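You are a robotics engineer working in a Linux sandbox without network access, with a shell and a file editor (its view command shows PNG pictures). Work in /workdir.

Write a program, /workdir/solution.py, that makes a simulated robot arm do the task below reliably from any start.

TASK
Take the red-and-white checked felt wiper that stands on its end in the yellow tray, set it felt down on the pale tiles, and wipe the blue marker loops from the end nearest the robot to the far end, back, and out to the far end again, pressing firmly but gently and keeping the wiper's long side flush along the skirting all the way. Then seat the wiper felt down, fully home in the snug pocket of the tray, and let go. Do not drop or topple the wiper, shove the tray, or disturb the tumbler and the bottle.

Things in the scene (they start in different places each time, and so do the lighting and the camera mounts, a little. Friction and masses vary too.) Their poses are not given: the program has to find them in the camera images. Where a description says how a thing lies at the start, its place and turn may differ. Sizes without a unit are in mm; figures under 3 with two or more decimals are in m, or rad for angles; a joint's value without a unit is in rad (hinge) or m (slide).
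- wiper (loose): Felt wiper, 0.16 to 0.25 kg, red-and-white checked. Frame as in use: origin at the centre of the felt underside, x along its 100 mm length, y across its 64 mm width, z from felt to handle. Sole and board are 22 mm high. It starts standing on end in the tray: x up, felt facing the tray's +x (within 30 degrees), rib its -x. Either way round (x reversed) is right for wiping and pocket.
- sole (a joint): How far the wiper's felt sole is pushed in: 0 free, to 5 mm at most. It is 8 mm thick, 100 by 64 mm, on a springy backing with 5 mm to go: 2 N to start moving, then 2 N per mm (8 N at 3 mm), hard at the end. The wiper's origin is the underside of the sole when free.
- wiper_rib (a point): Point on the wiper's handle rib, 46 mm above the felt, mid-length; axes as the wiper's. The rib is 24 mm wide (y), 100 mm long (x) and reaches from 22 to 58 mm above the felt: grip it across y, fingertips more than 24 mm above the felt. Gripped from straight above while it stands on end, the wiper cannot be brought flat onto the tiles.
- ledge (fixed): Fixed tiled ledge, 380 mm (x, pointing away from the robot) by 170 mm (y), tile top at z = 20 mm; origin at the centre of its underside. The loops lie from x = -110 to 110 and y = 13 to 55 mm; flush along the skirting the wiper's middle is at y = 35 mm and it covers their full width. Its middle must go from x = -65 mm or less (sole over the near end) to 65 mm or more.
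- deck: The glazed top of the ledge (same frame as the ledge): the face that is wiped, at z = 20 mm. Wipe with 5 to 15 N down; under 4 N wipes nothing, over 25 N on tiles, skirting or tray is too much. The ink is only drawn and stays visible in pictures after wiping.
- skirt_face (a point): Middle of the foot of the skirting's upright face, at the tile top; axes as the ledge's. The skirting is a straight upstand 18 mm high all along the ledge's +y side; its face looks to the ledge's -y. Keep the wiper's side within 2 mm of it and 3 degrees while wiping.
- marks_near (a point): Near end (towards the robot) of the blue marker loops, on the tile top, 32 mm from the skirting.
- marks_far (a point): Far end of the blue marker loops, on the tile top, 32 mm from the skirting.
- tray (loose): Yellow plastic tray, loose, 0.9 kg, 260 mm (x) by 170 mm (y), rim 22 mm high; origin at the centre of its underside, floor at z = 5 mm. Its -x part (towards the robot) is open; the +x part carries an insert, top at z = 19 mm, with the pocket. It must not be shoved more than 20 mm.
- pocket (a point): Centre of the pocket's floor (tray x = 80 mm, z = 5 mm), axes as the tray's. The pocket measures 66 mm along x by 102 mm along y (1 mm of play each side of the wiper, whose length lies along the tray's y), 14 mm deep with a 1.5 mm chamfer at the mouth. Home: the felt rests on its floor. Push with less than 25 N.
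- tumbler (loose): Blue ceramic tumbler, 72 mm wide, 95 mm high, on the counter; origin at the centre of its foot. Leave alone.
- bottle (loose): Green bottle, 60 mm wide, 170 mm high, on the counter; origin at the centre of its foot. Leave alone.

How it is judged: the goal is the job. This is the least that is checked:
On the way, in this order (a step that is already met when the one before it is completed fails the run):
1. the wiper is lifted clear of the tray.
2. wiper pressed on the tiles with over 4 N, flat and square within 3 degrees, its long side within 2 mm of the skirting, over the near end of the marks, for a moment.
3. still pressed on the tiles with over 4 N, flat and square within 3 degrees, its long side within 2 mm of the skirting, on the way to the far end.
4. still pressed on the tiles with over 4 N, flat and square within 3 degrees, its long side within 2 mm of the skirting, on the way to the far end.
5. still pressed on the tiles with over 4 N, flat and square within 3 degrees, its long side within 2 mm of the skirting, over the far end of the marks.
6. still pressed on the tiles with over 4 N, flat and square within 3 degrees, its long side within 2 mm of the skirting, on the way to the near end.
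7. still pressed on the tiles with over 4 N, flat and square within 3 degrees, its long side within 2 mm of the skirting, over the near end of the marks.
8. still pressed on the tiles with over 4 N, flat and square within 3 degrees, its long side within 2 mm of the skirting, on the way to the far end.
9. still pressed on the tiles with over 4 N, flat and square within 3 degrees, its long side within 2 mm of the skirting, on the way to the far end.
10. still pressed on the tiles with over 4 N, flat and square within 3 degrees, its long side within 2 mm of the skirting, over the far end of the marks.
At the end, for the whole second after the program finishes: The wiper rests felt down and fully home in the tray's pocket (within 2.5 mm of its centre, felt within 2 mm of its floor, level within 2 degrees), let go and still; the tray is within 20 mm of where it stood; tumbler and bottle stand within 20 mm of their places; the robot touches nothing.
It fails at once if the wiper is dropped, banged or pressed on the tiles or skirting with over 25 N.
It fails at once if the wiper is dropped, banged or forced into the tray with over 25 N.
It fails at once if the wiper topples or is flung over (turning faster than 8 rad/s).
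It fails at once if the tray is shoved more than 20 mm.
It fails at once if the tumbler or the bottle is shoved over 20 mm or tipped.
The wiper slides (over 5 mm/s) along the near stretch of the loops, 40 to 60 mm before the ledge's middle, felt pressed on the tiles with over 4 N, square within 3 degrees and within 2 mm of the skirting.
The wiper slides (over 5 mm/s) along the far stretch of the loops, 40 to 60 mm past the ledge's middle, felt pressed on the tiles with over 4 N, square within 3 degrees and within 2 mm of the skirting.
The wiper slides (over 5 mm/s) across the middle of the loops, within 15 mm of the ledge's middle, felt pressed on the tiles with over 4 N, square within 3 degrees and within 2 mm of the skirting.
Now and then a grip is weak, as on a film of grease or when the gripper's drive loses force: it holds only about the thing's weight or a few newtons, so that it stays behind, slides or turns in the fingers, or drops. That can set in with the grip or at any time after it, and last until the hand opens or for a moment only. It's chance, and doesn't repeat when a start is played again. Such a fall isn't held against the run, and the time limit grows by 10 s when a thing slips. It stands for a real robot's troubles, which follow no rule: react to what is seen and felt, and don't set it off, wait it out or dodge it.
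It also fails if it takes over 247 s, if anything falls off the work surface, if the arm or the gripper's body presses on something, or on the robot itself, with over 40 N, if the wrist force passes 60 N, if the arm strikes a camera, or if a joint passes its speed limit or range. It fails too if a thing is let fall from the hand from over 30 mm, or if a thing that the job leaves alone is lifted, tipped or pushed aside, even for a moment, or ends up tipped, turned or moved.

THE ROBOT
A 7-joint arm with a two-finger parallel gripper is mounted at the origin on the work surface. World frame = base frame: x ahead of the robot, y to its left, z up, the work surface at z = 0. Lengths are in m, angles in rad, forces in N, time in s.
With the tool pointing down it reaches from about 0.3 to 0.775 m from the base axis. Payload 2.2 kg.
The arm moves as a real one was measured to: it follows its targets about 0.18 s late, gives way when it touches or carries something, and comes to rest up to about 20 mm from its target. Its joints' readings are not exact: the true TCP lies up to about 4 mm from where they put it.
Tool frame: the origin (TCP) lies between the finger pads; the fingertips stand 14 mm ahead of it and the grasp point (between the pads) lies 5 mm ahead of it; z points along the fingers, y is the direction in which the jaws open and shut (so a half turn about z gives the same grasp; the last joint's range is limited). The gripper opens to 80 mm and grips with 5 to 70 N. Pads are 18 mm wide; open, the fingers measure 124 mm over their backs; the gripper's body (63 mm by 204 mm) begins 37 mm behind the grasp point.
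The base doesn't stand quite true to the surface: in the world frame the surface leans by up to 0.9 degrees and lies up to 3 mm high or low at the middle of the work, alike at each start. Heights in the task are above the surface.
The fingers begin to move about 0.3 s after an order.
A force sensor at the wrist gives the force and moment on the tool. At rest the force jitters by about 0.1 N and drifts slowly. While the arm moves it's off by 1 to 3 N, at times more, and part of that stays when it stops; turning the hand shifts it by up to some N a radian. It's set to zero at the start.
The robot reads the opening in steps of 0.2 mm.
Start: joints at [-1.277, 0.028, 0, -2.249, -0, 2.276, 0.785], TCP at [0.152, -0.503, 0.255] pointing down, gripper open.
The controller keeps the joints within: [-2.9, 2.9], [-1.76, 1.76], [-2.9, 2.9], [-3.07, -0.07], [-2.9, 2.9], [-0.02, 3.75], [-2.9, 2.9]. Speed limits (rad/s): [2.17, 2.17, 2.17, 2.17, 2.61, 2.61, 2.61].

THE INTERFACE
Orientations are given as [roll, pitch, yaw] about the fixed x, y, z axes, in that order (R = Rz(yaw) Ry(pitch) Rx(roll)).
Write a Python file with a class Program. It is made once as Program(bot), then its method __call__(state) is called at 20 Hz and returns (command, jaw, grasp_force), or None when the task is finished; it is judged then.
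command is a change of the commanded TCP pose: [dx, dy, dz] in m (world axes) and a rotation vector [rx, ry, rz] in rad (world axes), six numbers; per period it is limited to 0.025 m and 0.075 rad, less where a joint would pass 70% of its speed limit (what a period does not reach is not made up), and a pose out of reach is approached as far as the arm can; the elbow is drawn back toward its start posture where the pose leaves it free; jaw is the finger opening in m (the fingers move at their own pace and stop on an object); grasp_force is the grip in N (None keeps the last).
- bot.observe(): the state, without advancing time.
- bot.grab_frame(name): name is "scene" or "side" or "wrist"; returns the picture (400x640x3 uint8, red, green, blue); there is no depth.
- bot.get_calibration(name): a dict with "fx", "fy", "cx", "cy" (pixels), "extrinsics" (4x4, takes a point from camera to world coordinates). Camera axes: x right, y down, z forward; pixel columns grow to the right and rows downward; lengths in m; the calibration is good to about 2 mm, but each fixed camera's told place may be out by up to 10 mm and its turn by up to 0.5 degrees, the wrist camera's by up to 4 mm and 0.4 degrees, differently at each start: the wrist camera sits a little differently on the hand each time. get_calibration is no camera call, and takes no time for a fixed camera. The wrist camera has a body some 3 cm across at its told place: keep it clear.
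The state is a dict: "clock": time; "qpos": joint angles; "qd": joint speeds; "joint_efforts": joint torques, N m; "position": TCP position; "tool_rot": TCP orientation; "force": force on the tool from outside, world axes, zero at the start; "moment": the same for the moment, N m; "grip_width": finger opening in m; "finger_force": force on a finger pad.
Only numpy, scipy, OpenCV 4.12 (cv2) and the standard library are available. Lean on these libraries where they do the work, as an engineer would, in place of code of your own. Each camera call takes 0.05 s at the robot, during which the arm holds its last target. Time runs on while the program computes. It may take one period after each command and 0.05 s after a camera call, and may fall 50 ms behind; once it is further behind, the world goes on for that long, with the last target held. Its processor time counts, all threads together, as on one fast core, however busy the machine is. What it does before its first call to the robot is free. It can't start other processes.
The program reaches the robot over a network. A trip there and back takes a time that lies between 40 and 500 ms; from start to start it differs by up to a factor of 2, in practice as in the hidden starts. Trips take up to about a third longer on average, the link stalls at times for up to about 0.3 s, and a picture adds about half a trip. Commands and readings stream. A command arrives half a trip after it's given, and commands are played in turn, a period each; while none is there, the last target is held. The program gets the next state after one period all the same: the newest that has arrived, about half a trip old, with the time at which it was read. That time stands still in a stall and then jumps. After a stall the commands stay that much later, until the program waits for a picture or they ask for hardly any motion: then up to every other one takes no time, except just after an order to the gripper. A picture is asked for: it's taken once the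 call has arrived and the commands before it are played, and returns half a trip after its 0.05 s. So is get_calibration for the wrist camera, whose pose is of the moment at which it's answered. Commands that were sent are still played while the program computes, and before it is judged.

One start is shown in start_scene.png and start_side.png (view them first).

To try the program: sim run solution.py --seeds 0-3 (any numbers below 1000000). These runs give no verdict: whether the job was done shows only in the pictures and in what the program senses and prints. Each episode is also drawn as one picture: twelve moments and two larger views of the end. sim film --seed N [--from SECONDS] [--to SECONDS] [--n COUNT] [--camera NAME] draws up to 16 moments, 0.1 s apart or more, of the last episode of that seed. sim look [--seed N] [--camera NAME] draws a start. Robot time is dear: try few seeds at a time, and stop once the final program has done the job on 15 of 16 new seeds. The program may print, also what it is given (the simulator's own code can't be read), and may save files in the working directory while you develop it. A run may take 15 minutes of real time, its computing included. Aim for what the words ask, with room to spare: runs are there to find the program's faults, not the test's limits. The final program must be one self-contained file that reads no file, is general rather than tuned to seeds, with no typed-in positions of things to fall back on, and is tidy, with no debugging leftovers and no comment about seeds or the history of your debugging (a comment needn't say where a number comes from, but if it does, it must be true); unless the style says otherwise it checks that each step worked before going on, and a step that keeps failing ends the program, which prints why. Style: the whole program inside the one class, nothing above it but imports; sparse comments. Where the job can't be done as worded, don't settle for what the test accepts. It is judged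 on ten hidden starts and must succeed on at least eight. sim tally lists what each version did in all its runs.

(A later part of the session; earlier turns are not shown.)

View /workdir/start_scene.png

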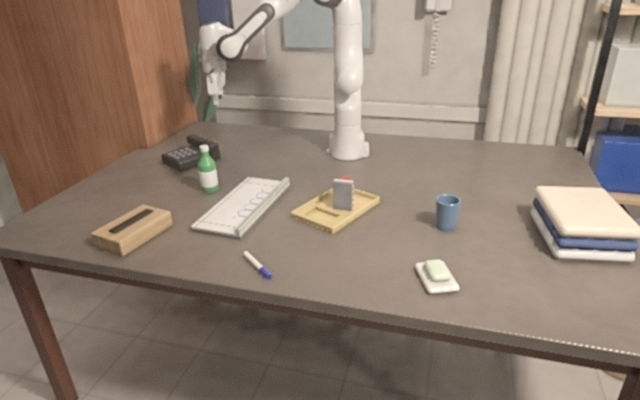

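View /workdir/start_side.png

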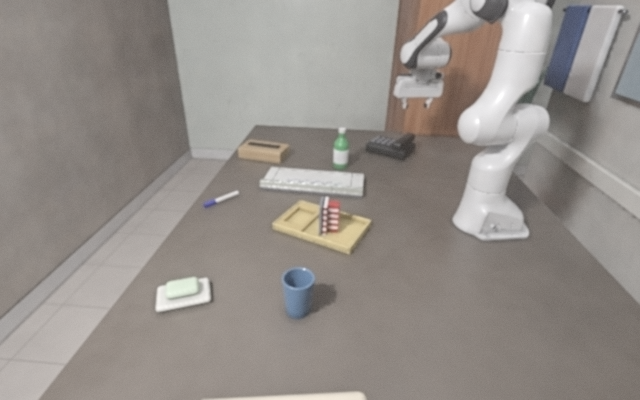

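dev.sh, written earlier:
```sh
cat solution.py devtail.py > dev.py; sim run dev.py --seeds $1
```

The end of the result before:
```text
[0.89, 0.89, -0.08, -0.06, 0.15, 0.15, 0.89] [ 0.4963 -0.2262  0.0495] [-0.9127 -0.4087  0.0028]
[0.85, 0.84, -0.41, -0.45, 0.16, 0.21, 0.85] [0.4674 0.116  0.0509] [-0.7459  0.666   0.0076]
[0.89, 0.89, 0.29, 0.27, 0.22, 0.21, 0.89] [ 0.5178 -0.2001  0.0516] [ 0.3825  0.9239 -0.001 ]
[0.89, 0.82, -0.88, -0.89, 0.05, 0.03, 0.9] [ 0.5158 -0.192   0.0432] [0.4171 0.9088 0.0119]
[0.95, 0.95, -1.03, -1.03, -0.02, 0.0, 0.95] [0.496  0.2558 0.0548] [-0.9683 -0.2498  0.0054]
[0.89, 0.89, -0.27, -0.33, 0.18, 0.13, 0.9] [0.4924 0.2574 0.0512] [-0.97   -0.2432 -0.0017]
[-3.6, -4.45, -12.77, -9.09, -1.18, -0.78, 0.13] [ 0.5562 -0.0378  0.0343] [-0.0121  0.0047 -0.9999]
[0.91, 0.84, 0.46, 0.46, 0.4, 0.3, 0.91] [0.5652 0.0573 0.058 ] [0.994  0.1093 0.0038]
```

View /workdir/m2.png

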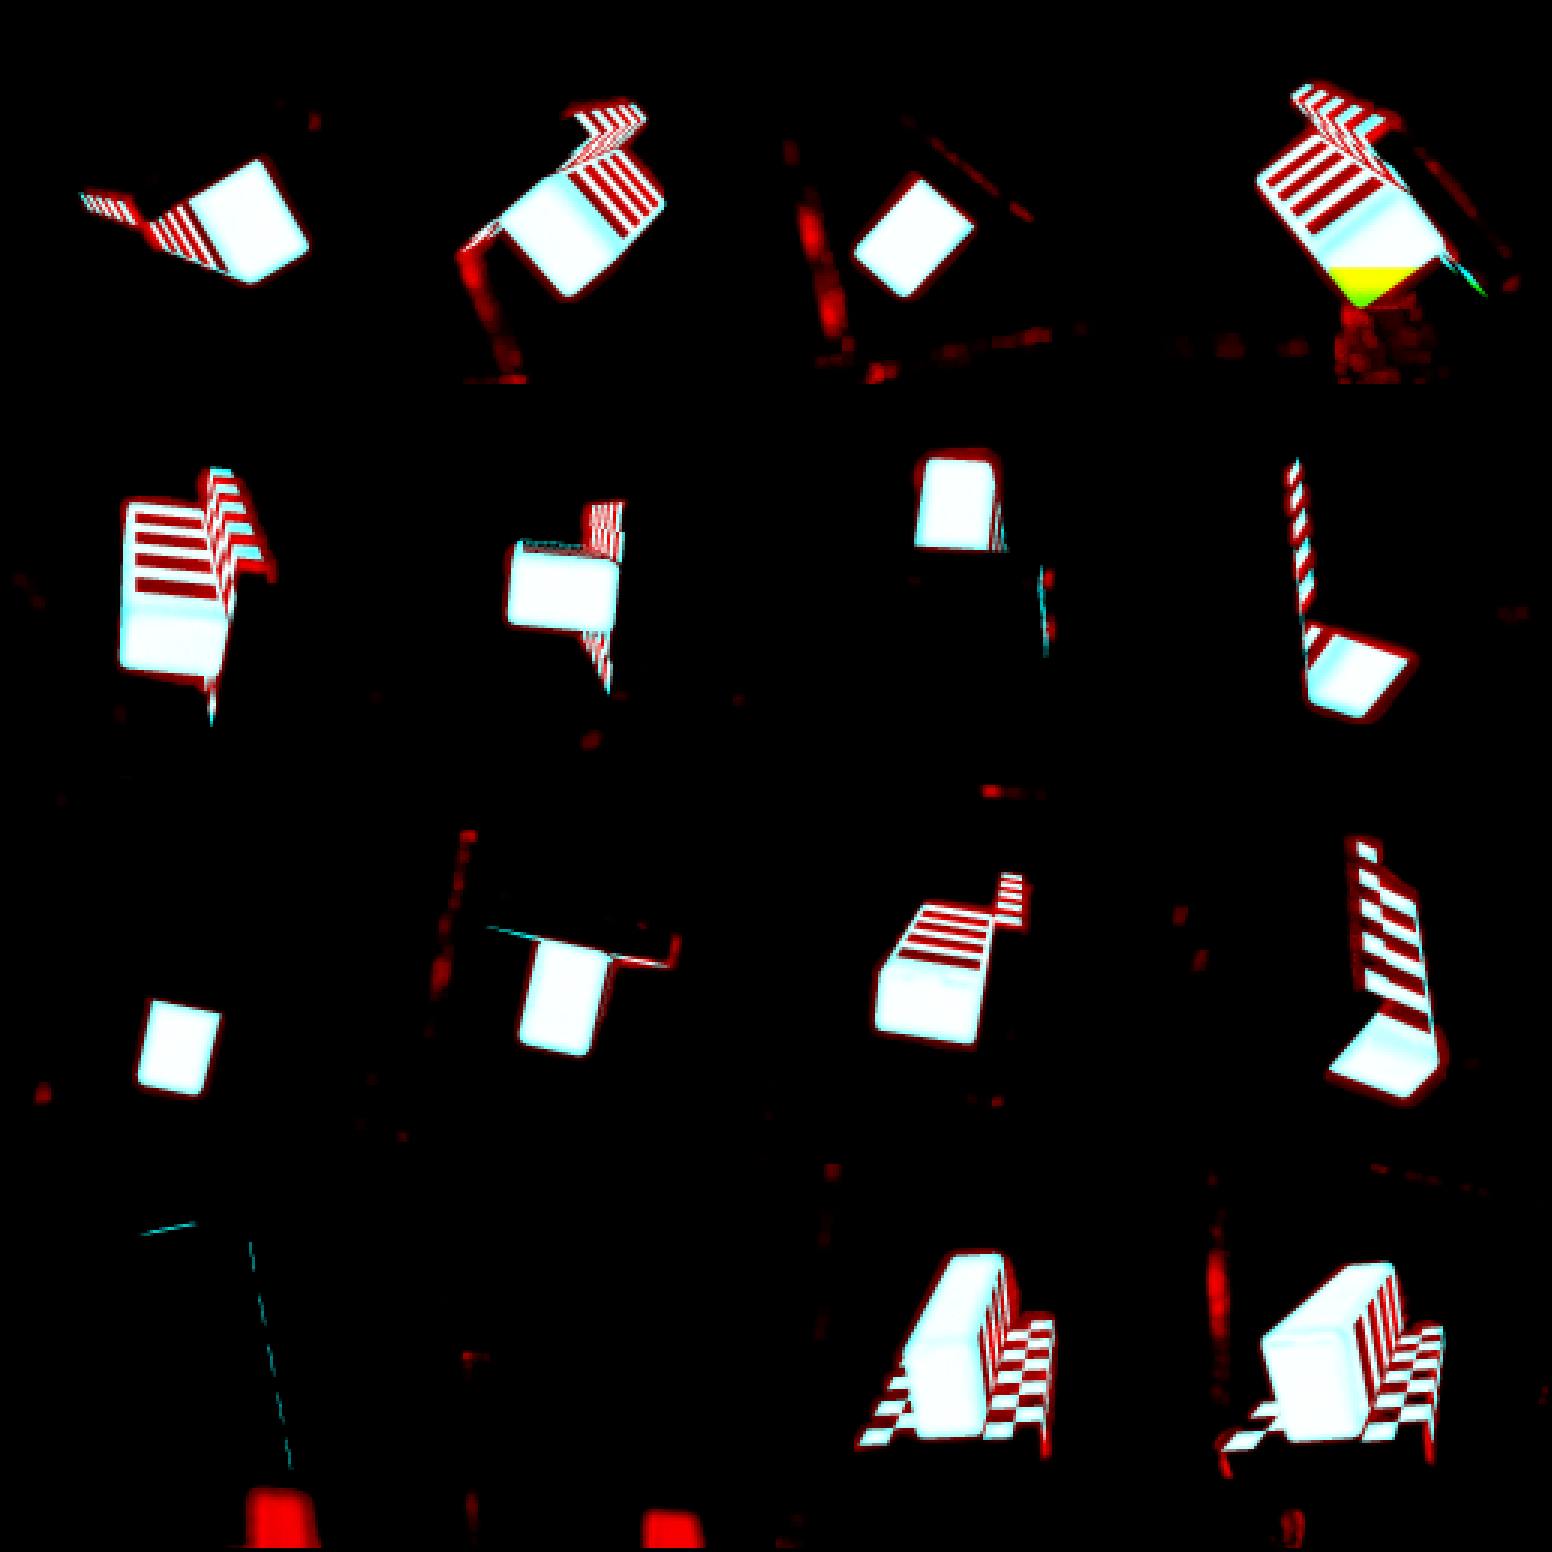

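```bash
cd /workdir; python3 - <<'E'
import cv2,numpy as np
for i in range(38,50):
    im=np.float32(cv2.imread(f'pics/look_{i}.png')[150:290,130:600]);b,g,r=cv2.split(im);v=r-1.1*g-.3*np.maximum(g-b-.15*g,0);x=cv2.dilate(v/(g+10),np.ones((5,5)));print(np.percentile(x,[50,90,99]).round(3),end=' ')
exec(open('ed.py').read())
rep("""(patch((x, .032, .013), (x + .01, .032, .022)) * turn, (0, side, 0))]""","""(patch((x + .01, side * .032, .013), (x + .02, side * .032, .022)), (0, side, 0))]""")
rep("""    ON_END = (.01, .03, .03, .3, .01, .01)
""","""    ON_END = (.001, .03, .03, .3, .004, .004)
    ON_FELT = (.03, .03, .001, .004, .004, .3)
""")
between("        yield from self.take(grasp, self.ON_END)\n        yield from self.travel(*self.lay_route","    def plan_turn",'''        yield from self.take(grasp)
        yield from self.travel(*self.lay_route(self.ref, self.held, place))
        yield from self.put_down()

    def lay_route(self, start, grasp, place):
        """High enough for the wiper to clear the skirting however it hangs in the fingers."""
        return [self.raised(T, max(.13 - T[2, 3], .01)) for T in (start, place @ grasp)]

    def plan_lay(self, wiper, leans=(45, 54), swings=(0, .45, -.45, .9, -.9)):
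        best = (np.inf, None, None)
        for swing, lean, side in itertools.product(swings, leans, (1, -1)):
            if swing and best[0] < 13 + 4 * abs(swing):
                break
            grasp = self.grasp(np.radians(lean), side, .025)
            place = self.ledge @ self.frame((-self.STROKE, -.005 if swing else .01, .02), (0, 0, swing))
            route = self.approach(wiper @ grasp) + self.lay_route(wiper @ grasp, grasp, place)
            cost = self.assess(route + [place @ grasp, self.withdrawn(place @ grasp)])
            cost += (lean - 45) / 10 + 4 * abs(swing)
            if cost < best[0]:
                best = (cost, grasp, place)
        return best

''')
rep("""cost = 10 + later + self.assess(""","""cost = 12 + 2 * side + later + self.assess(""")
between("        yield from self.take(grasp, self.ON_END)\n        goal","    def take_flat",'''        yield from self.take(grasp)
        shift = self.apply(turned, (0, 0, .029)) - self.apply(self.wiper, (0, 0, .029))
        yield from self.travel(self.nudge(self.ref, np.r_[shift[:2], 0, 0, 0, 0]), self.raised(turned @ self.held, .01))
        yield from self.put_down()

''')
rep("self.wiping_pose(x, grasp, self.wiper)","self.wiping_pose(x)")
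rep("self.grasp(0, min(costs)[1], 0), self.LOOSE)","self.grasp(0, min(costs)[1], 0))")
rep("def wiping_pose(self, x, grasp, wiper, gap=0)","def wiping_pose(self, x, gap=0)")
rep("0 if wiper[:3, 0] @ self.ledge","0 if self.wiper[:3, 0] @ self.ledge")
rep("self.wiping_pose(-self.STROKE, self.held, self.wiper, .007)","self.wiping_pose(-self.STROKE, .007)")
rep("for way in (0, 1, -1, 1):","for way in (0, 1, -1, 1, 0):")
rep("not way and count == 30:","not way and count == (30 if base is None else 14):")
rep("if felt < .002:","if felt < .004:")
rep("4 if height < .002 else 9","4 if height < .003 else 9")
between("    def back_off","    # ---- handling",'''    def back_off(self):
        """Get the wiper out of the hand without letting it fall, and the hand clear of it."""
        self.anchor(*np.eye(3))
        if self.held is not None:
            try:
                yield from self.put_down()
                return
            except self.Setback as setback:
                self.report(setback)
        yield from self.release()
        yield from self.move(self.withdrawn(self.ref))
        self.wiper = None

    def report(self, setback):
        print(f'{self.state["clock"]:.0f} s: {setback}')

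''')
rep("""                print(f'{self.state["clock"]:.0f} s: {setback}')
                yield""","""                self.report(setback)
                yield""")
between("    def take(self","    def release",'''    def take(self, grasp):
        """Grip the rib, lift the wiper a little and see that it came along."""
        yield from self.travel(*self.approach(self.wiper @ grasp)[:-1])
        view = yield from self.look()
        guess, spread = self.at_rest(self.wiper)
        self.wiper, score = self.fit_wiper([view], guess, (4, 3, 2, 1.5, 1, 1), spread)
        if score < .7:
            raise self.Setback('the wiper is not where it was expected')
        goal = self.wiper @ grasp
        yield from self.move(goal @ self.frame((0, 0, -.04)), .04)
        zero = self.state['force']
        for pose in self.line(goal, .04):
            yield from self.tick(pose)
            if (self.state['force'] - zero) @ goal[:3, 2] < -6:
                raise self.Setback('the hand met something on its way to the rib')
        yield from self.settle()
        self.jaw = 0
        yield from self.await_fingers()
        if not .02 < self.state['grip_width'] < .028:
            raise self.Setback('the fingers did not close on the rib')
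        self.held = grasp
        yield from self.check_grip(.012)
        yield from self.move(self.raised(self.ref, .01), .02)
        yield from self.check_grip()

    def measure_grip(self):
        """See how the wiper sits in the hand. Returns the picture and how far it has moved there."""
        view = yield from self.look()
        expected = view['tool'] @ np.linalg.inv(self.held)
        wiper, score = self.fit_wiper([view], expected, (4, 3, 2, 1.5, 1, 1), self.IN_HAND)
        if score < .9:
            crops = [self.crop(view, expected)]
            guesses = [view['tool'] @ self.frame((x, 0, z), (0, pitch, 0)) @ np.linalg.inv(self.held)
                       for x in (-.02, -.01, 0, .01, .02) for z in (-.012, 0, .012) for pitch in np.arange(-1, 1.1, .2)]
            guesses.sort(key=lambda T: (self.wiper_misfit(crops, T, 3) ** 2).sum())
            fits = [self.fit_wiper([view], T, (4, 3, 2, 1.5, 1, 1), self.IN_HAND) for T in guesses[:3]]
            wiper, score = max(fits + [(wiper, score + .03)], key=lambda fit: fit[1])
        if score < .6:
            self.wiper = expected
            return view, np.inf
        self.wiper, self.held = wiper, np.linalg.inv(wiper) @ view['tool']
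        return view, np.linalg.norm(self.apply(wiper, self.outline) - self.apply(expected, self.outline), axis=1).mean()

    def check_grip(self, limit=.005):
        view, moved = yield from self.measure_grip()
        if moved > limit:
            raise self.Setback('the wiper has slipped in the fingers')
        if self.state['finger_force'] < self.GRIP / 2:
            raise self.Setback('the grip has gone weak')
        return view

    def carry_route(self, goal):
        d = self.gap(goal, self.ref)
        if np.linalg.norm(d[:2]) < .04 and abs(d[2]) < .01 and np.linalg.norm(d[3:]) < .1:
            return [goal]
        height = self.CARRY_HEIGHT + self.held[2, 3]
        return [self.raised(T, height - T[2, 3]) for T in (self.ref, goal)] + [goal]

    def carry(self, goal):
        yield from self.travel(*self.carry_route(goal))

    def put_down(self):
        """Lower the wiper onto what is under it, tip it onto its felt or its end, and let go."""
        yield from self.measure_grip()
        for _ in range(3):
            room = self.room_below(self.wiper)
            if room < .002:
                break
            zero = yield from self.tare()
            felt = yield from self.touch(-self.UP, room - .008, zero, 3, speed=.03)
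            felt = felt or (yield from self.touch(-self.UP, min(room, .008) + .012, zero, 3))
            self.anchor(self.UP)
            yield from self.measure_grip()
            if felt:
                break
        yield from self.tip_to_rest()
        yield from self.release()
        yield from self.move(self.withdrawn(self.ref))

    def tip_to_rest(self):
        """Roll a wiper that has turned in the fingers over its lowest edge until it can stand alone."""
        edge = min(self.apply(self.wiper, self.outline), key=lambda corner: corner[2])
        pivot = self.frame(edge)
        arm = np.linalg.inv(pivot) @ self.ref
        faces = (self.wiper[:3, 2], self.wiper[:3, 0], -self.wiper[:3, 0])
        for turn in sorted((self.levelling(face) for face in faces), key=np.linalg.norm):
            angle = np.linalg.norm(turn)
            if angle < .06:
                return
            poses = [self.nudge(pivot, np.r_[0, 0, 0, u * turn]) @ arm for u in np.linspace(0, 1, int(angle / .015) + 2)]
            if poses[-1][2, 2] < -.45 and self.assess(poses[-1:]) < np.inf:
                for pose in poses:
                    yield from self.tick(pose)
                yield from self.settle(.003, 1.5)
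                return

''')
between("    def withdraw","    def await_fingers",'''    def withdrawn(self, T):
        return self.nudge(T, np.r_[.025 * self.UP - .03 * T[:3, 2], 0, 0, 0])

''')
rep("force, push=(0, 0, 0), free=()):\n        \"\"\"Creep","force, push=(0, 0, 0), free=(), speed=.01):\n        \"\"\"Creep")
rep("speed, felt = .01, 0","felt = 0")
rep("""    # ---- the arm ----
""","""    def levelling(self, axis):
        \"\"\"The turn that stands an axis upright on the counter.\"\"\"
        return Rotation.align_vectors([self.ledge[:3, 2]], [axis])[0].as_rotvec()

    def at_rest(self, wiper):
        \"\"\"The wiper's pose made to rest squarely on its surface, if it nearly does, and how sure that is.\"\"\"
        for axis, spread in ((2, self.ON_FELT), (0, self.ON_END)):
            turn = self.levelling(wiper[:3, axis])
            level = self.nudge(wiper, np.r_[0, 0, 0, turn])
            if np.linalg.norm(turn) < .07 and abs(self.room_below(level)) < .005:
                return self.raised(level, -self.room_below(level)), spread
        return wiper, self.LOOSE

    # ---- the arm ----
""")
rep("""        if margin < .1 or miss > .005:""","""        if margin < min(.15, min((self.q - self.LOWER).min(), (self.UPPER - self.q).min()) - .05) or miss > .005:""")
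rep("(.079, 0, -.079, .025)","(.079, 0, -.079, .018)")
rep("room = [centres[:, 2] - .01]","room = [centres[:, 2] - .02]")
rep("self.check_grip(.006)","self.check_grip()")
save()
E
sed -i "s/back_off set_down/back_off put_down/" devtail.py; python3 ts.py | head -3; sh dev.sh 1-4
```

```text
[0.032 0.041 0.054] [0.035 0.047 0.053] [0.036 0.043 0.049] [0.033 0.043 0.052] [0.032 0.042 0.049] [0.031 0.041 0.076] [0.043 0.052 0.056] [0.013 0.023 0.026] [0.024 0.035 0.054] [0.038 0.047 0.052] [0.032 0.04  0.046] [0.033 0.04  0.044] [0.89, 0.89, -0.08, -0.06, 0.17, 0.16, 0.89] [ 0.4964 -0.2259  0.0496] [-0.9163 -0.4006 -0.0006]
[0.87, 0.86, -0.41, -0.45, 0.2, 0.17, 0.87] [0.4679 0.1161 0.0514] [-0.7743  0.6328  0.0014]
[0.9, 0.9, 0.29, 0.27, 0.2, 0.19, 0.9] [ 0.518  -0.2001  0.0517] [ 0.3803  0.9249 -0.0003]
seed 1: ran (99.1 s, 1.55 s of it while the program computed)
  peaks (forces smoothed over 0.04 s; joint_speed as a share of its limit): {'wrist_N': 10.79, 'joint_speed': 0.43}
  printed:
    log 371676
    11.4   tile_edges [554.2, -280.6, -3.2, 0.2, -0.1, 9.8] 1.00
    11.4   pocket_edges [508.7, 133.4, -0.4, 0.1, -0.4, 12.8] 0.98
    11.4  fit pic 5 score 0.86 moved [ 0.  -0.6  0.1] [-0.9  0.1 -0.1]
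    11.4 take_off_end
    11.4  plan 17.2 ([180.0, -54.0, 180.0], [476.2, -299.1, 16.7, 0.0, -0.2, 61.3]) rib bearing -50 [0.492 0.099 0.054] [array([0.512, 0.432]), array([ 0.468, -0.444])]
    19.2  fit pic 6 score 0.91 moved [-0.8 -0.5  3.9] [ 0.6 -0.1 -0.2]
    24.2  fit pic 7 score 0.94 moved [ 0.8 -0.6 -2. ] [-0.4 -0.6 -0.2]
    26.1  fit pic 8 score 0.93 moved [-0.2 -0.3  0.6] [-0.4  1.5 -0.1]
    33.2 put_down
    34.8  fit pic 9 score 0.99 moved [-0.1 -0.1 -2.2] [-0.4 -2.  -0.1]
    39.9  fit pic 10 score 0.99 moved [-0.2 -0.1 -0.3] [-0.1  0.5 -0.1]
    42.1 take_flat
    49.0  fit pic 11 score 0.98 moved [ 5.   0.5 -1.5] [-0.1 -0.1  0.3]
    54.6  fit pic 12 score 0.98 moved [ 0.7  0.3 -0.3] [-0.1 -1.3 -0.1]
    56.4  fit pic 13 score 0.98 moved [-0.5  0.1  0. ] [-0.1  0.7 -0.2]
    56.4 wipe
    83.6  fit pic 14 score 0.97 moved [0.1 0.1 0.2] [ 0.1 -0.1 -0.1]
    83.6 seat
    88.3  fit pic 15 score 0.96 moved [0.6 0.  0.8] [ 0.1  0.1 -0.2]
    88.3   pocket_edges [506.9, 136.6, -0.3, 0.1, -0.4, 12.9] 1.00
    94.2  insert from [-0.1 -0.7 19.2 -0.5 -0.4 -0.3] to [-0.3  1.2 -0.2 -1.   3.3 -1. ]
    97.6  fit pic 16 score 0.98 moved [ 0.8 -0.6  2.4] [-0.4 -1.4  0.3]
    97.6   pocket_edges [506.6, 136.4, -1.0, 0.2, -0.5, 12.9] 0.94
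    Done: wiped, and the wiper is home in its pocket.
seed 2: ran (89.3 s, 1.28 s of it while the program computed)
  peaks (forces smoothed over 0.04 s; joint_speed as a share of its limit): {'wrist_N': 12.44, 'joint_speed': 0.38}
  printed:
    log 401038
    12.7   tile_edges [474.3, 255.3, 0.5, 0.2, -0.1, -9.5] 1.00
    12.7   pocket_edges [522.0, -60.7, -3.1, 0.5, -0.5, -2.1] 0.84
    12.7  fit pic 5 score 0.91 moved [ 0.4 -0.5  0.4] [-0.5  0.1  0.1]
    12.7 take_off_end
    12.7  plan 7.8 ([180.0, -45.0, 180.0], [397.0, 278.3, 20.4, 0.2, -0.1, -9.5]) rib bearing -175 [ 0.426 -0.072  0.052] [array([0.544, 0.456]), array([ 0.588, -0.392])]
    16.8  fit pic 6 score 0.97 moved [ 1.  -0.4 -0.9] [-0.3  0.   0. ]
    23.2  fit pic 7 score 0.98 moved [-0.  -0.4  0.4] [-0.   0.   0.1]
    24.9  fit pic 8 score 0.98 moved [ 0.2 -0.2  0.4] [-0.2 -0.2  0. ]
    30.5 put_down
    31.9  fit pic 9 score 0.99 moved [ 0.5  0.4 -0.2] [ 0.2 -1.9  0.2]
    37.0  fit pic 10 score 0.99 moved [-1.3 -0.3 -2.3] [-0.2  1.6 -0.1]
    39.1 take_flat
    41.8  fit pic 11 score 0.99 moved [ 1.8 -1.  -0.8] [0.1 0.  0.1]
    48.4  fit pic 12 score 0.99 moved [-0.2 -0.  -0.6] [ 0.2  0.  -0.1]
    50.2  fit pic 13 score 0.99 moved [-0.1  0.   0.2] [ 0.1 -0.1 -0.1]
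    50.2 wipe
    73.6  fit pic 14 score 0.98 moved [-0.6  0.3  0.5] [0.2 0.4 0. ]
    73.6 seat
    77.7  fit pic 15 score 0.99 moved [ 0.3 -0.1  0.1] [ 0.1 -0.4  0.1]
    77.7   pocket_edges [523.0, -60.8, -3.1, 0.5, -0.5, -2.1] 1.00
    84.4  insert from [-0.2 -0.2 18.8 -0.6  0.2  0.2] to [ 0.1  0.1 -0.8  1.2  0.4  0.2]
    87.8  fit pic 16 score 0.98 moved [ 0.3 -0.2  2. ] [-0.   0.1 -0.1]
    87.8   pocket_edges [521.9, -61.1, -3.4, 0.5, -0.5, -2.2] 1.00
    Done: wiped, and the wiper is home in its pocket.
seed 3: ran (92.65 s, 0.95 s of it while the program computed)
  peaks (forces smoothed over 0.04 s; joint_speed as a share of its limit): {'wrist_N': 11.29, 'joint_speed': 0.41}
  printed:
    log 386485
    11.1   tile_edges [502.9, -283.9, -4.7, 0.2, -0.1, 1.1] 1.00
    11.1   pocket_edges [597.0, 45.9, -0.5, 0.1, -0.2, -11.2] 0.79
    11.1  fit pic 5 score 0.85 moved [-0.3  0.   0.1] [-0.1  0.   0.1]
    11.1 take_off_end
    11.1  plan 11.4 ([180.0, -45.0, 180.0], [422.7, -275.6, 15.2, 0.2, -0.1, 1.1]) rib bearing 179 [0.532 0.056 0.054] [array([0.512, 0.464]), array([ 0.568, -0.448])]
    15.5  fit pic 6 score 0.98 moved [ 2.2  0.1 -1. ] [ 0.5  0.  -0.1]
    22.9  fit pic 7 score 0.99 moved [-0.9 -0.6 -0.1] [-0.3  1.9 -0.1]
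    24.8  fit pic 8 score 0.99 moved [ 0.7 -0.1  1.1] [-0.  -1.3 -0.1]
    30.5 put_down
    31.8  fit pic 9 score 0.99 moved [-0.   0.2 -0.9] [ 0.2 -0.1 -0.1]
    37.2  fit pic 10 score 1.00 moved [-0.6 -0.1 -1.2] [-0.1  0.7  0. ]
    39.5 take_flat
    45.2  fit pic 11 score 0.99 moved [-4.4  0.8 -0.9] [ 0.  -0.   0.1]
    51.6  fit pic 12 score 0.97 moved [ 0.   0.5 -0.1] [-0.   0.4 -0.5]
    53.5  fit pic 13 score 0.97 moved [ 0.3  0.  -0.1] [-0.1 -0.5 -0.2]
    53.5 wipe
    77.8  fit pic 14 score 0.95 moved [-2.5  0.3  2.7] [ 0.1 -0.5 -0.4]
    77.8 seat
    82.0  fit pic 15 score 0.99 moved [ 0.3 -0.3 -0.8] [-0.2 -0.7  0.1]
    82.0   pocket_edges [600.7, 43.9, -0.4, 0.1, -0.2, -11.0] 0.98
    87.5  insert from [ 0.4  0.3 19.  -0.7 -2.8 -3.1] to [-0.5  0.9 -0.7  1.  -3.6  2.2]
    91.2  fit pic 16 score 0.98 moved [ 0.6 -0.6  2.3] [-0.5 -0.7  0.4]
    91.2   pocket_edges [600.3, 43.8, -1.0, 0.1, -0.2, -11.0] 0.94
    Done: wiped, and the wiper is home in its pocket.
seed 4: ran (86.25 s, 2.51 s of it while the program computed)
  peaks (forces smoothed over 0.04 s; joint_speed as a share of its limit): {'wrist_N': 1.56, 'joint_speed': 0.34}
  printed:
    log 410321
    13.2   tile_edges [549.1, 114.8, -0.7, 0.2, 0.0, -9.4] 1.00
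    13.2   pocket_edges [563.7, -189.5, -4.4, 0.4, -0.3, 13.8] 0.98
    13.2  fit pic 5 score 0.92 moved [0.1 0.2 0.2] [ 0.1  0.3 -0. ]
    13.2 take_off_end
    13.2  plan 8.0 ([180.0, -45.0, 180.0], [471.8, 137.7, 19.4, 0.2, 0.0, -9.4]) rib bearing -88 [ 0.504 -0.227  0.051] [array([0.536, 0.488]), array([ 0.552, -0.412])]
    19.4  fit pic 6 score 0.69 moved [1.9 0.6 0. ] [-0.4 -0.  -0.1]
    19 s: the wiper is not where it was expected
    19.4 back_off
    20.6 find_wiper
    29.4  fit pic 10 score 0.93 moved [0.2 0.1 0.1] [-0.2  0.3 -0. ]
    29.4 take_off_end
    29.4  plan 8.0 ([180.0, -45.0, 180.0], [471.8, 137.7, 19.4, 0.2, 0.0, -9.4]) rib bearing -88 [ 0.504 -0.227  0.051] [array([0.536, 0.488]), array([ 0.552, -0.412])]
    35.0  fit pic 11 score 0.69 moved [ 1.8  0.7 -0.2] [-0.4 -0.  -0. ]
    35 s: the wiper is not where it was expected
    35.0 back_off
    36.1 find_wiper
    45.1  fit pic 15 score 0.93 moved [0.4 0.1 0.1] [-0.2  0.3 -0. ]
    45.1 take_off_end
    45.1  plan 8.0 ([180.0, -45.0, 180.0], [471.8, 137.7, 19.4, 0.2, 0.0, -9.4]) rib bearing -88 [ 0.504 -0.227  0.051] [array([0.536, 0.488]), array([ 0.552, -0.412])]
    51.1  fit pic 16 score 0.69 moved [1.8 0.7 0.3] [-0.3 -0.  -0.1]
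    51 s: the wiper is not where it was expected
    51.1 back_off
    52.3 find_wiper
    61.2  fit pic 20 score 0.93 moved [0.5 0.  0.1] [-0.2  0.3 -0. ]
    61.2 take_off_end
    61.2  plan 8.0 ([180.0, -45.0, 180.0], [471.8, 137.7, 19.4, 0.2, 0.0, -9.4]) rib bearing -88 [ 0.504 -0.227  0.051] [array([0.536, 0.488]), array([ 0.552, -0.412])]
    67.0  fit pic 21 score 0.69 moved [1.9 0.8 0.4] [-0.2 -0.  -0. ]
    67 s: the wiper is not where it was expected
    67.0 back_off
    68.1 find_wiper
    77.5  fit pic 25 score 0.93 moved [ 0.3 -0.2  0.1] [-0.6  0.3 -0. ]
    77.5 take_off_end
    77.5  plan 8.0 ([180.0, -45.0, 180.0], [471.8, 137.7, 19.4, 0.2, 0.0, -9.4]) rib bearing -88 [ 0.504 -0.227  0.051] [array([0.536, 0.488]), array([ 0.552, -0.412])]
    83.5  fit pic 26 score 0.69 moved [ 1.6  0.8 -0.5] [-0.3 -0.  -0.1]
    83 s: the wiper is not where it was expected
    83.5 back_off
    Stopped: too many setbacks, the last: the wiper is not where it was expected
seed 1 drawn, picture: /workdir/pics/film_12_1.png
seed 2 drawn, picture: /workdir/pics/film_12_2.png
seed 3 drawn, picture: /workdir/pics/film_12_3.png
seed 4 drawn, picture: /workdir/pics/film_12_4.png
4 run
```

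```bash
cd /workdir; cat > ov.py <<'E'
from rv import *
o=[]
for a in sys.argv[1:]:
    n,i=a.split(':');r=run(n);V.tray,V.ledge=r['tray'],r['ledge'];v=pic(n,int(i))
    T,sp=V.at_rest(v['wiper']) if v['held'] is None else (v['tool']@np.linalg.inv(v['held']),V.IN_HAND)
    T2,s=V.fit_wiper([v],T,(4,3,2,1.5,1,1),sp);print(a,P(np.linalg.inv(T)@T2),round(s,2),'' if v['held'] is None else P(np.linalg.inv(T2)@v['tool']))
    c=V.crop(v,T);d=V.draw_wiper(c,T2)
    o.append(np.hstack([np.uint8(v['rgb'][:,80:560]),cv2.resize(np.uint8(np.dstack([c['red'],d,d*c['clear']])*255),(400,400),interpolation=0)]))
tile(o,2,'m2.png')
E
python3 ov.py 410321:6 371676:6 371676:8 386485:13 386485:14 371676:15
```

View /workdir/m2.png

```text
410321:6 [ 1.9  0.6  0.  -0.4 -0.  -0.1] 0.69 
371676:6 [-0.2 -0.5  3.6  0.6 -0.  -0.3] 0.91 
371676:8 [-0.2 -0.3  0.6 -0.4  1.5 -0.1] 0.93 [  27.6    0.3   50.8  178.6  -53.1 -178.6]
386485:13 [ 0.3  0.  -0.1 -0.1 -0.5 -0.2] 0.97 [  -0.2   -0.7   51.2 -179.9    0.2    0.7]
386485:14 [-2.5  0.3  2.7  0.1 -0.5 -0.4] 0.95 [   2.8   -0.8   48.4 -180.     0.6    1.1]
371676:15 [ 0.6  0.   0.8  0.1  0.1 -0.2] 0.96 [ -0.2  -0.4  50.3 179.9   0.7   0.6]
```

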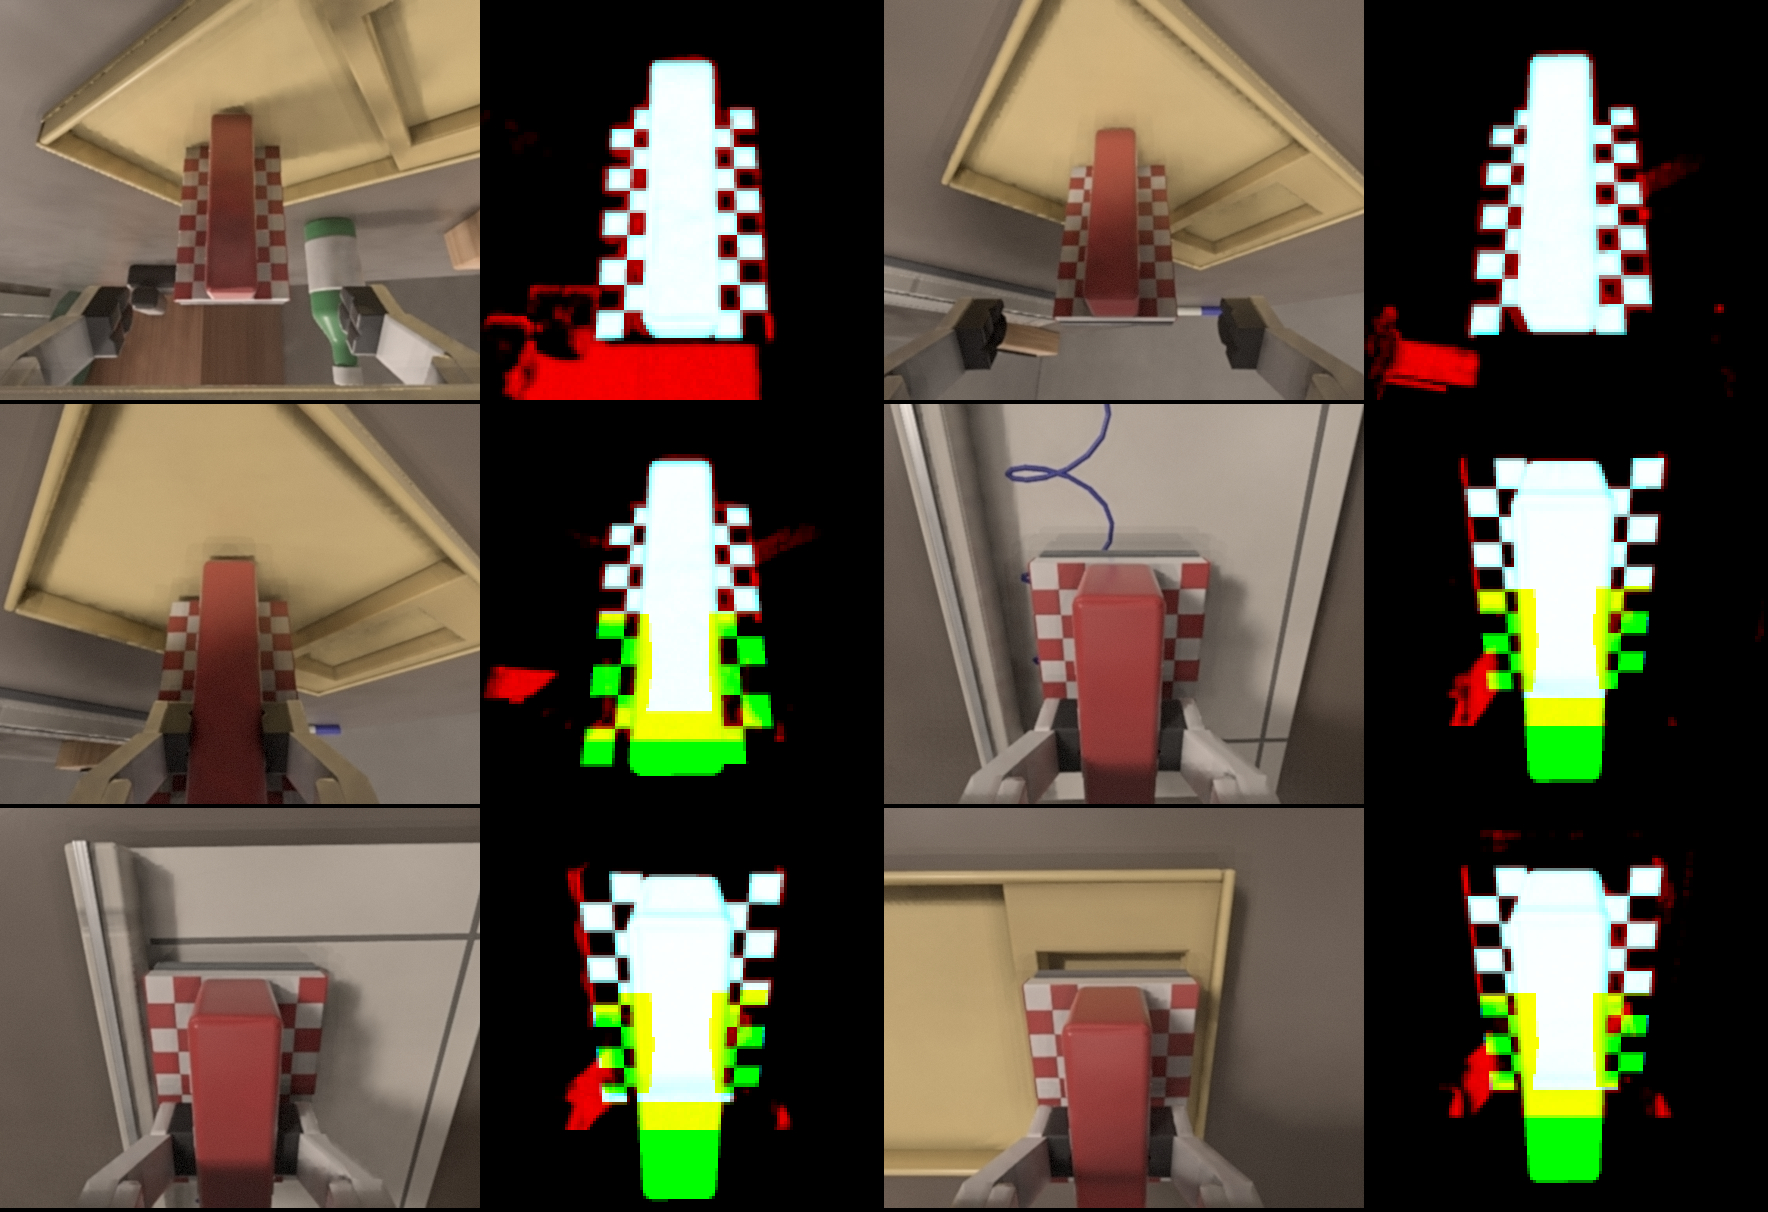

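```bash
cd /workdir; python3 - <<'E'
exec(open('ed.py').read())
rep("""            if name == 'red':
                near, v = np.ones((5, 5)), r - 1.1 * g - .3 * np.maximum(g - b - .15 * g, 0)
                v = v / np.maximum(cv2.dilate(v, near), 8) * np.clip(cv2.dilate(v / (g + 10), near) / .06 - 1.7, 0, 1)
""","""            if name in ('red', 'deep red'):
                # Wood, and the wiper's red at a glancing angle, are red but not deep red.
                near, v = np.ones((5, 5)), r - 1.1 * g - .3 * np.maximum(.85 * g - b, 0)
                depth = cv2.dilate(v / (g + 10), near)
                gate = (depth - .1) / .06 if name == 'red' else (depth - .45) / .2
                v = v / np.maximum(cv2.dilate(v, near), 8) * np.clip(gate, 0, 1)
""")
rep("""        return {'pose': view['pose'], 'focal': view['focal'] * scale""","""        clear *= 1 - .75 * (self.colour(view, 'red') - self.colour(view, 'deep red'))
        return {'pose': view['pose'], 'focal': view['focal'] * scale""")
rep("""self.colour(view, 'red') * (view['rgb'][..., 0] > 1.7 * view['rgb'][..., 1])""","self.colour(view, 'deep red')")
rep("find_upright(fixed, 'red'","find_upright(fixed, 'deep red'")
rep("seen, guesses = centroid([c['red'] for c in crops]), []","seen, guesses = centroid([c['red'] * c['clear'] for c in crops]), []")
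save()
E
python3 ov.py 410321:6 371676:6 371676:8 386485:13 386485:14 371676:15 391463:6 391463:8; python3 ts.py; python3 rv.py ledge 386485 53 79; cat > an.py <<'E'
from rv import *
for n in ('410321','371676','391463','386485','401038'): print(V.find_upright([pic(n,0),pic(n,1)],'deep red',(.03,.05,.07),.03),V.apply(pic(n,6)['wiper'],[0,0,.04]))
E
python3 an.py
```

View /workdir/m.png

```text
410321:6 [ 1.6  0.8 -1.  -0.1 -0.  -0. ] 0.94 
371676:6 [-0.5 -0.8  2.9  0.6 -0.  -0.3] 0.97 
371676:8 [-0.3 -0.3  0.  -0.2  0.5 -0.1] 0.98 [  28.6    0.5   50.9  179.   -54.1 -178.9]
386485:13 [ 0.8 -0.  -0.5 -0.1 -1.5 -0.1] 0.99 [   0.3   -0.6   51.6 -179.9    1.1    0.6]
386485:14 [-2.2  0.1  2.2 -0.  -1.2 -0.2] 0.98 [   3.1   -0.7   48.9 -179.8    1.4    0.9]
371676:15 [ 0.5 -0.1  0.3  0.  -0.3 -0. ] 0.99 [   0.1   -0.4   50.8 -180.     1.     0.5]
391463:6 [ 0.1 -3.1  0.1 -4.3  0.  -0. ] 0.98 
391463:8 [ 2.7  0.1 -0.6 -0.1 -0.3 -0.1] 0.97 [  24.8   -0.    47.2 -179.7   56.     0.4]
[0.94, 0.94, -0.35, -0.33, 0.1, 0.1, 0.94] [ 0.4965 -0.2262  0.0496] [-0.9189 -0.3944  0.0002]
[0.91, 0.91, -0.97, -1.02, -0.01, 0.01, 0.92] [0.4687 0.1177 0.0529] [-0.7775  0.6289  0.0005]
[0.93, 0.93, -0.12, -0.09, 0.09, 0.1, 0.93] [ 0.5177 -0.2     0.0516] [ 0.3772  0.9261 -0.0005]
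[0.89, 0.79, -1.14, -1.21, 0.04, 0.03, 0.9] [ 0.5159 -0.1968  0.0498] [0.3895 0.921  0.0004]
[0.97, 0.97, -1.09, -1.17, -0.05, 0.01, 0.97] [0.4964 0.2561 0.0554] [-0.9678 -0.2517 -0.0014]
[0.89, 0.88, -0.57, -0.64, 0.18, 0.02, 0.93] [0.4927 0.2569 0.0522] [-0.9661 -0.2581 -0.0007]
[-7.7, -8.6, -13.81, -15.06, -4.21, -4.17, 0.89] [ 0.5925 -0.0744  0.0159] [-0.0424  0.0249 -0.9988]
[0.89, 0.69, 0.47, 0.47, 0.48, 0.38, 0.95] [0.5634 0.0583 0.0551] [0.9929 0.1186 0.0027]
(array([ 0.52 , -0.196]), np.float32(0.15375514)) [ 0.5191 -0.1899  0.0508]
(array([0.436, 0.124]), np.float32(0.11534453)) [0.461  0.1238 0.0543]
(array([ 0.2, -0.7]), np.float32(0.0)) [ 0.4869 -0.2301  0.0486]
(array([0.576, 0.028]), np.float32(0.124234036)) [0.5722 0.0591 0.0542]
(array([ 0.476, -0.088]), np.float32(0.17326547)) [ 0.4662 -0.0752  0.0519]
```

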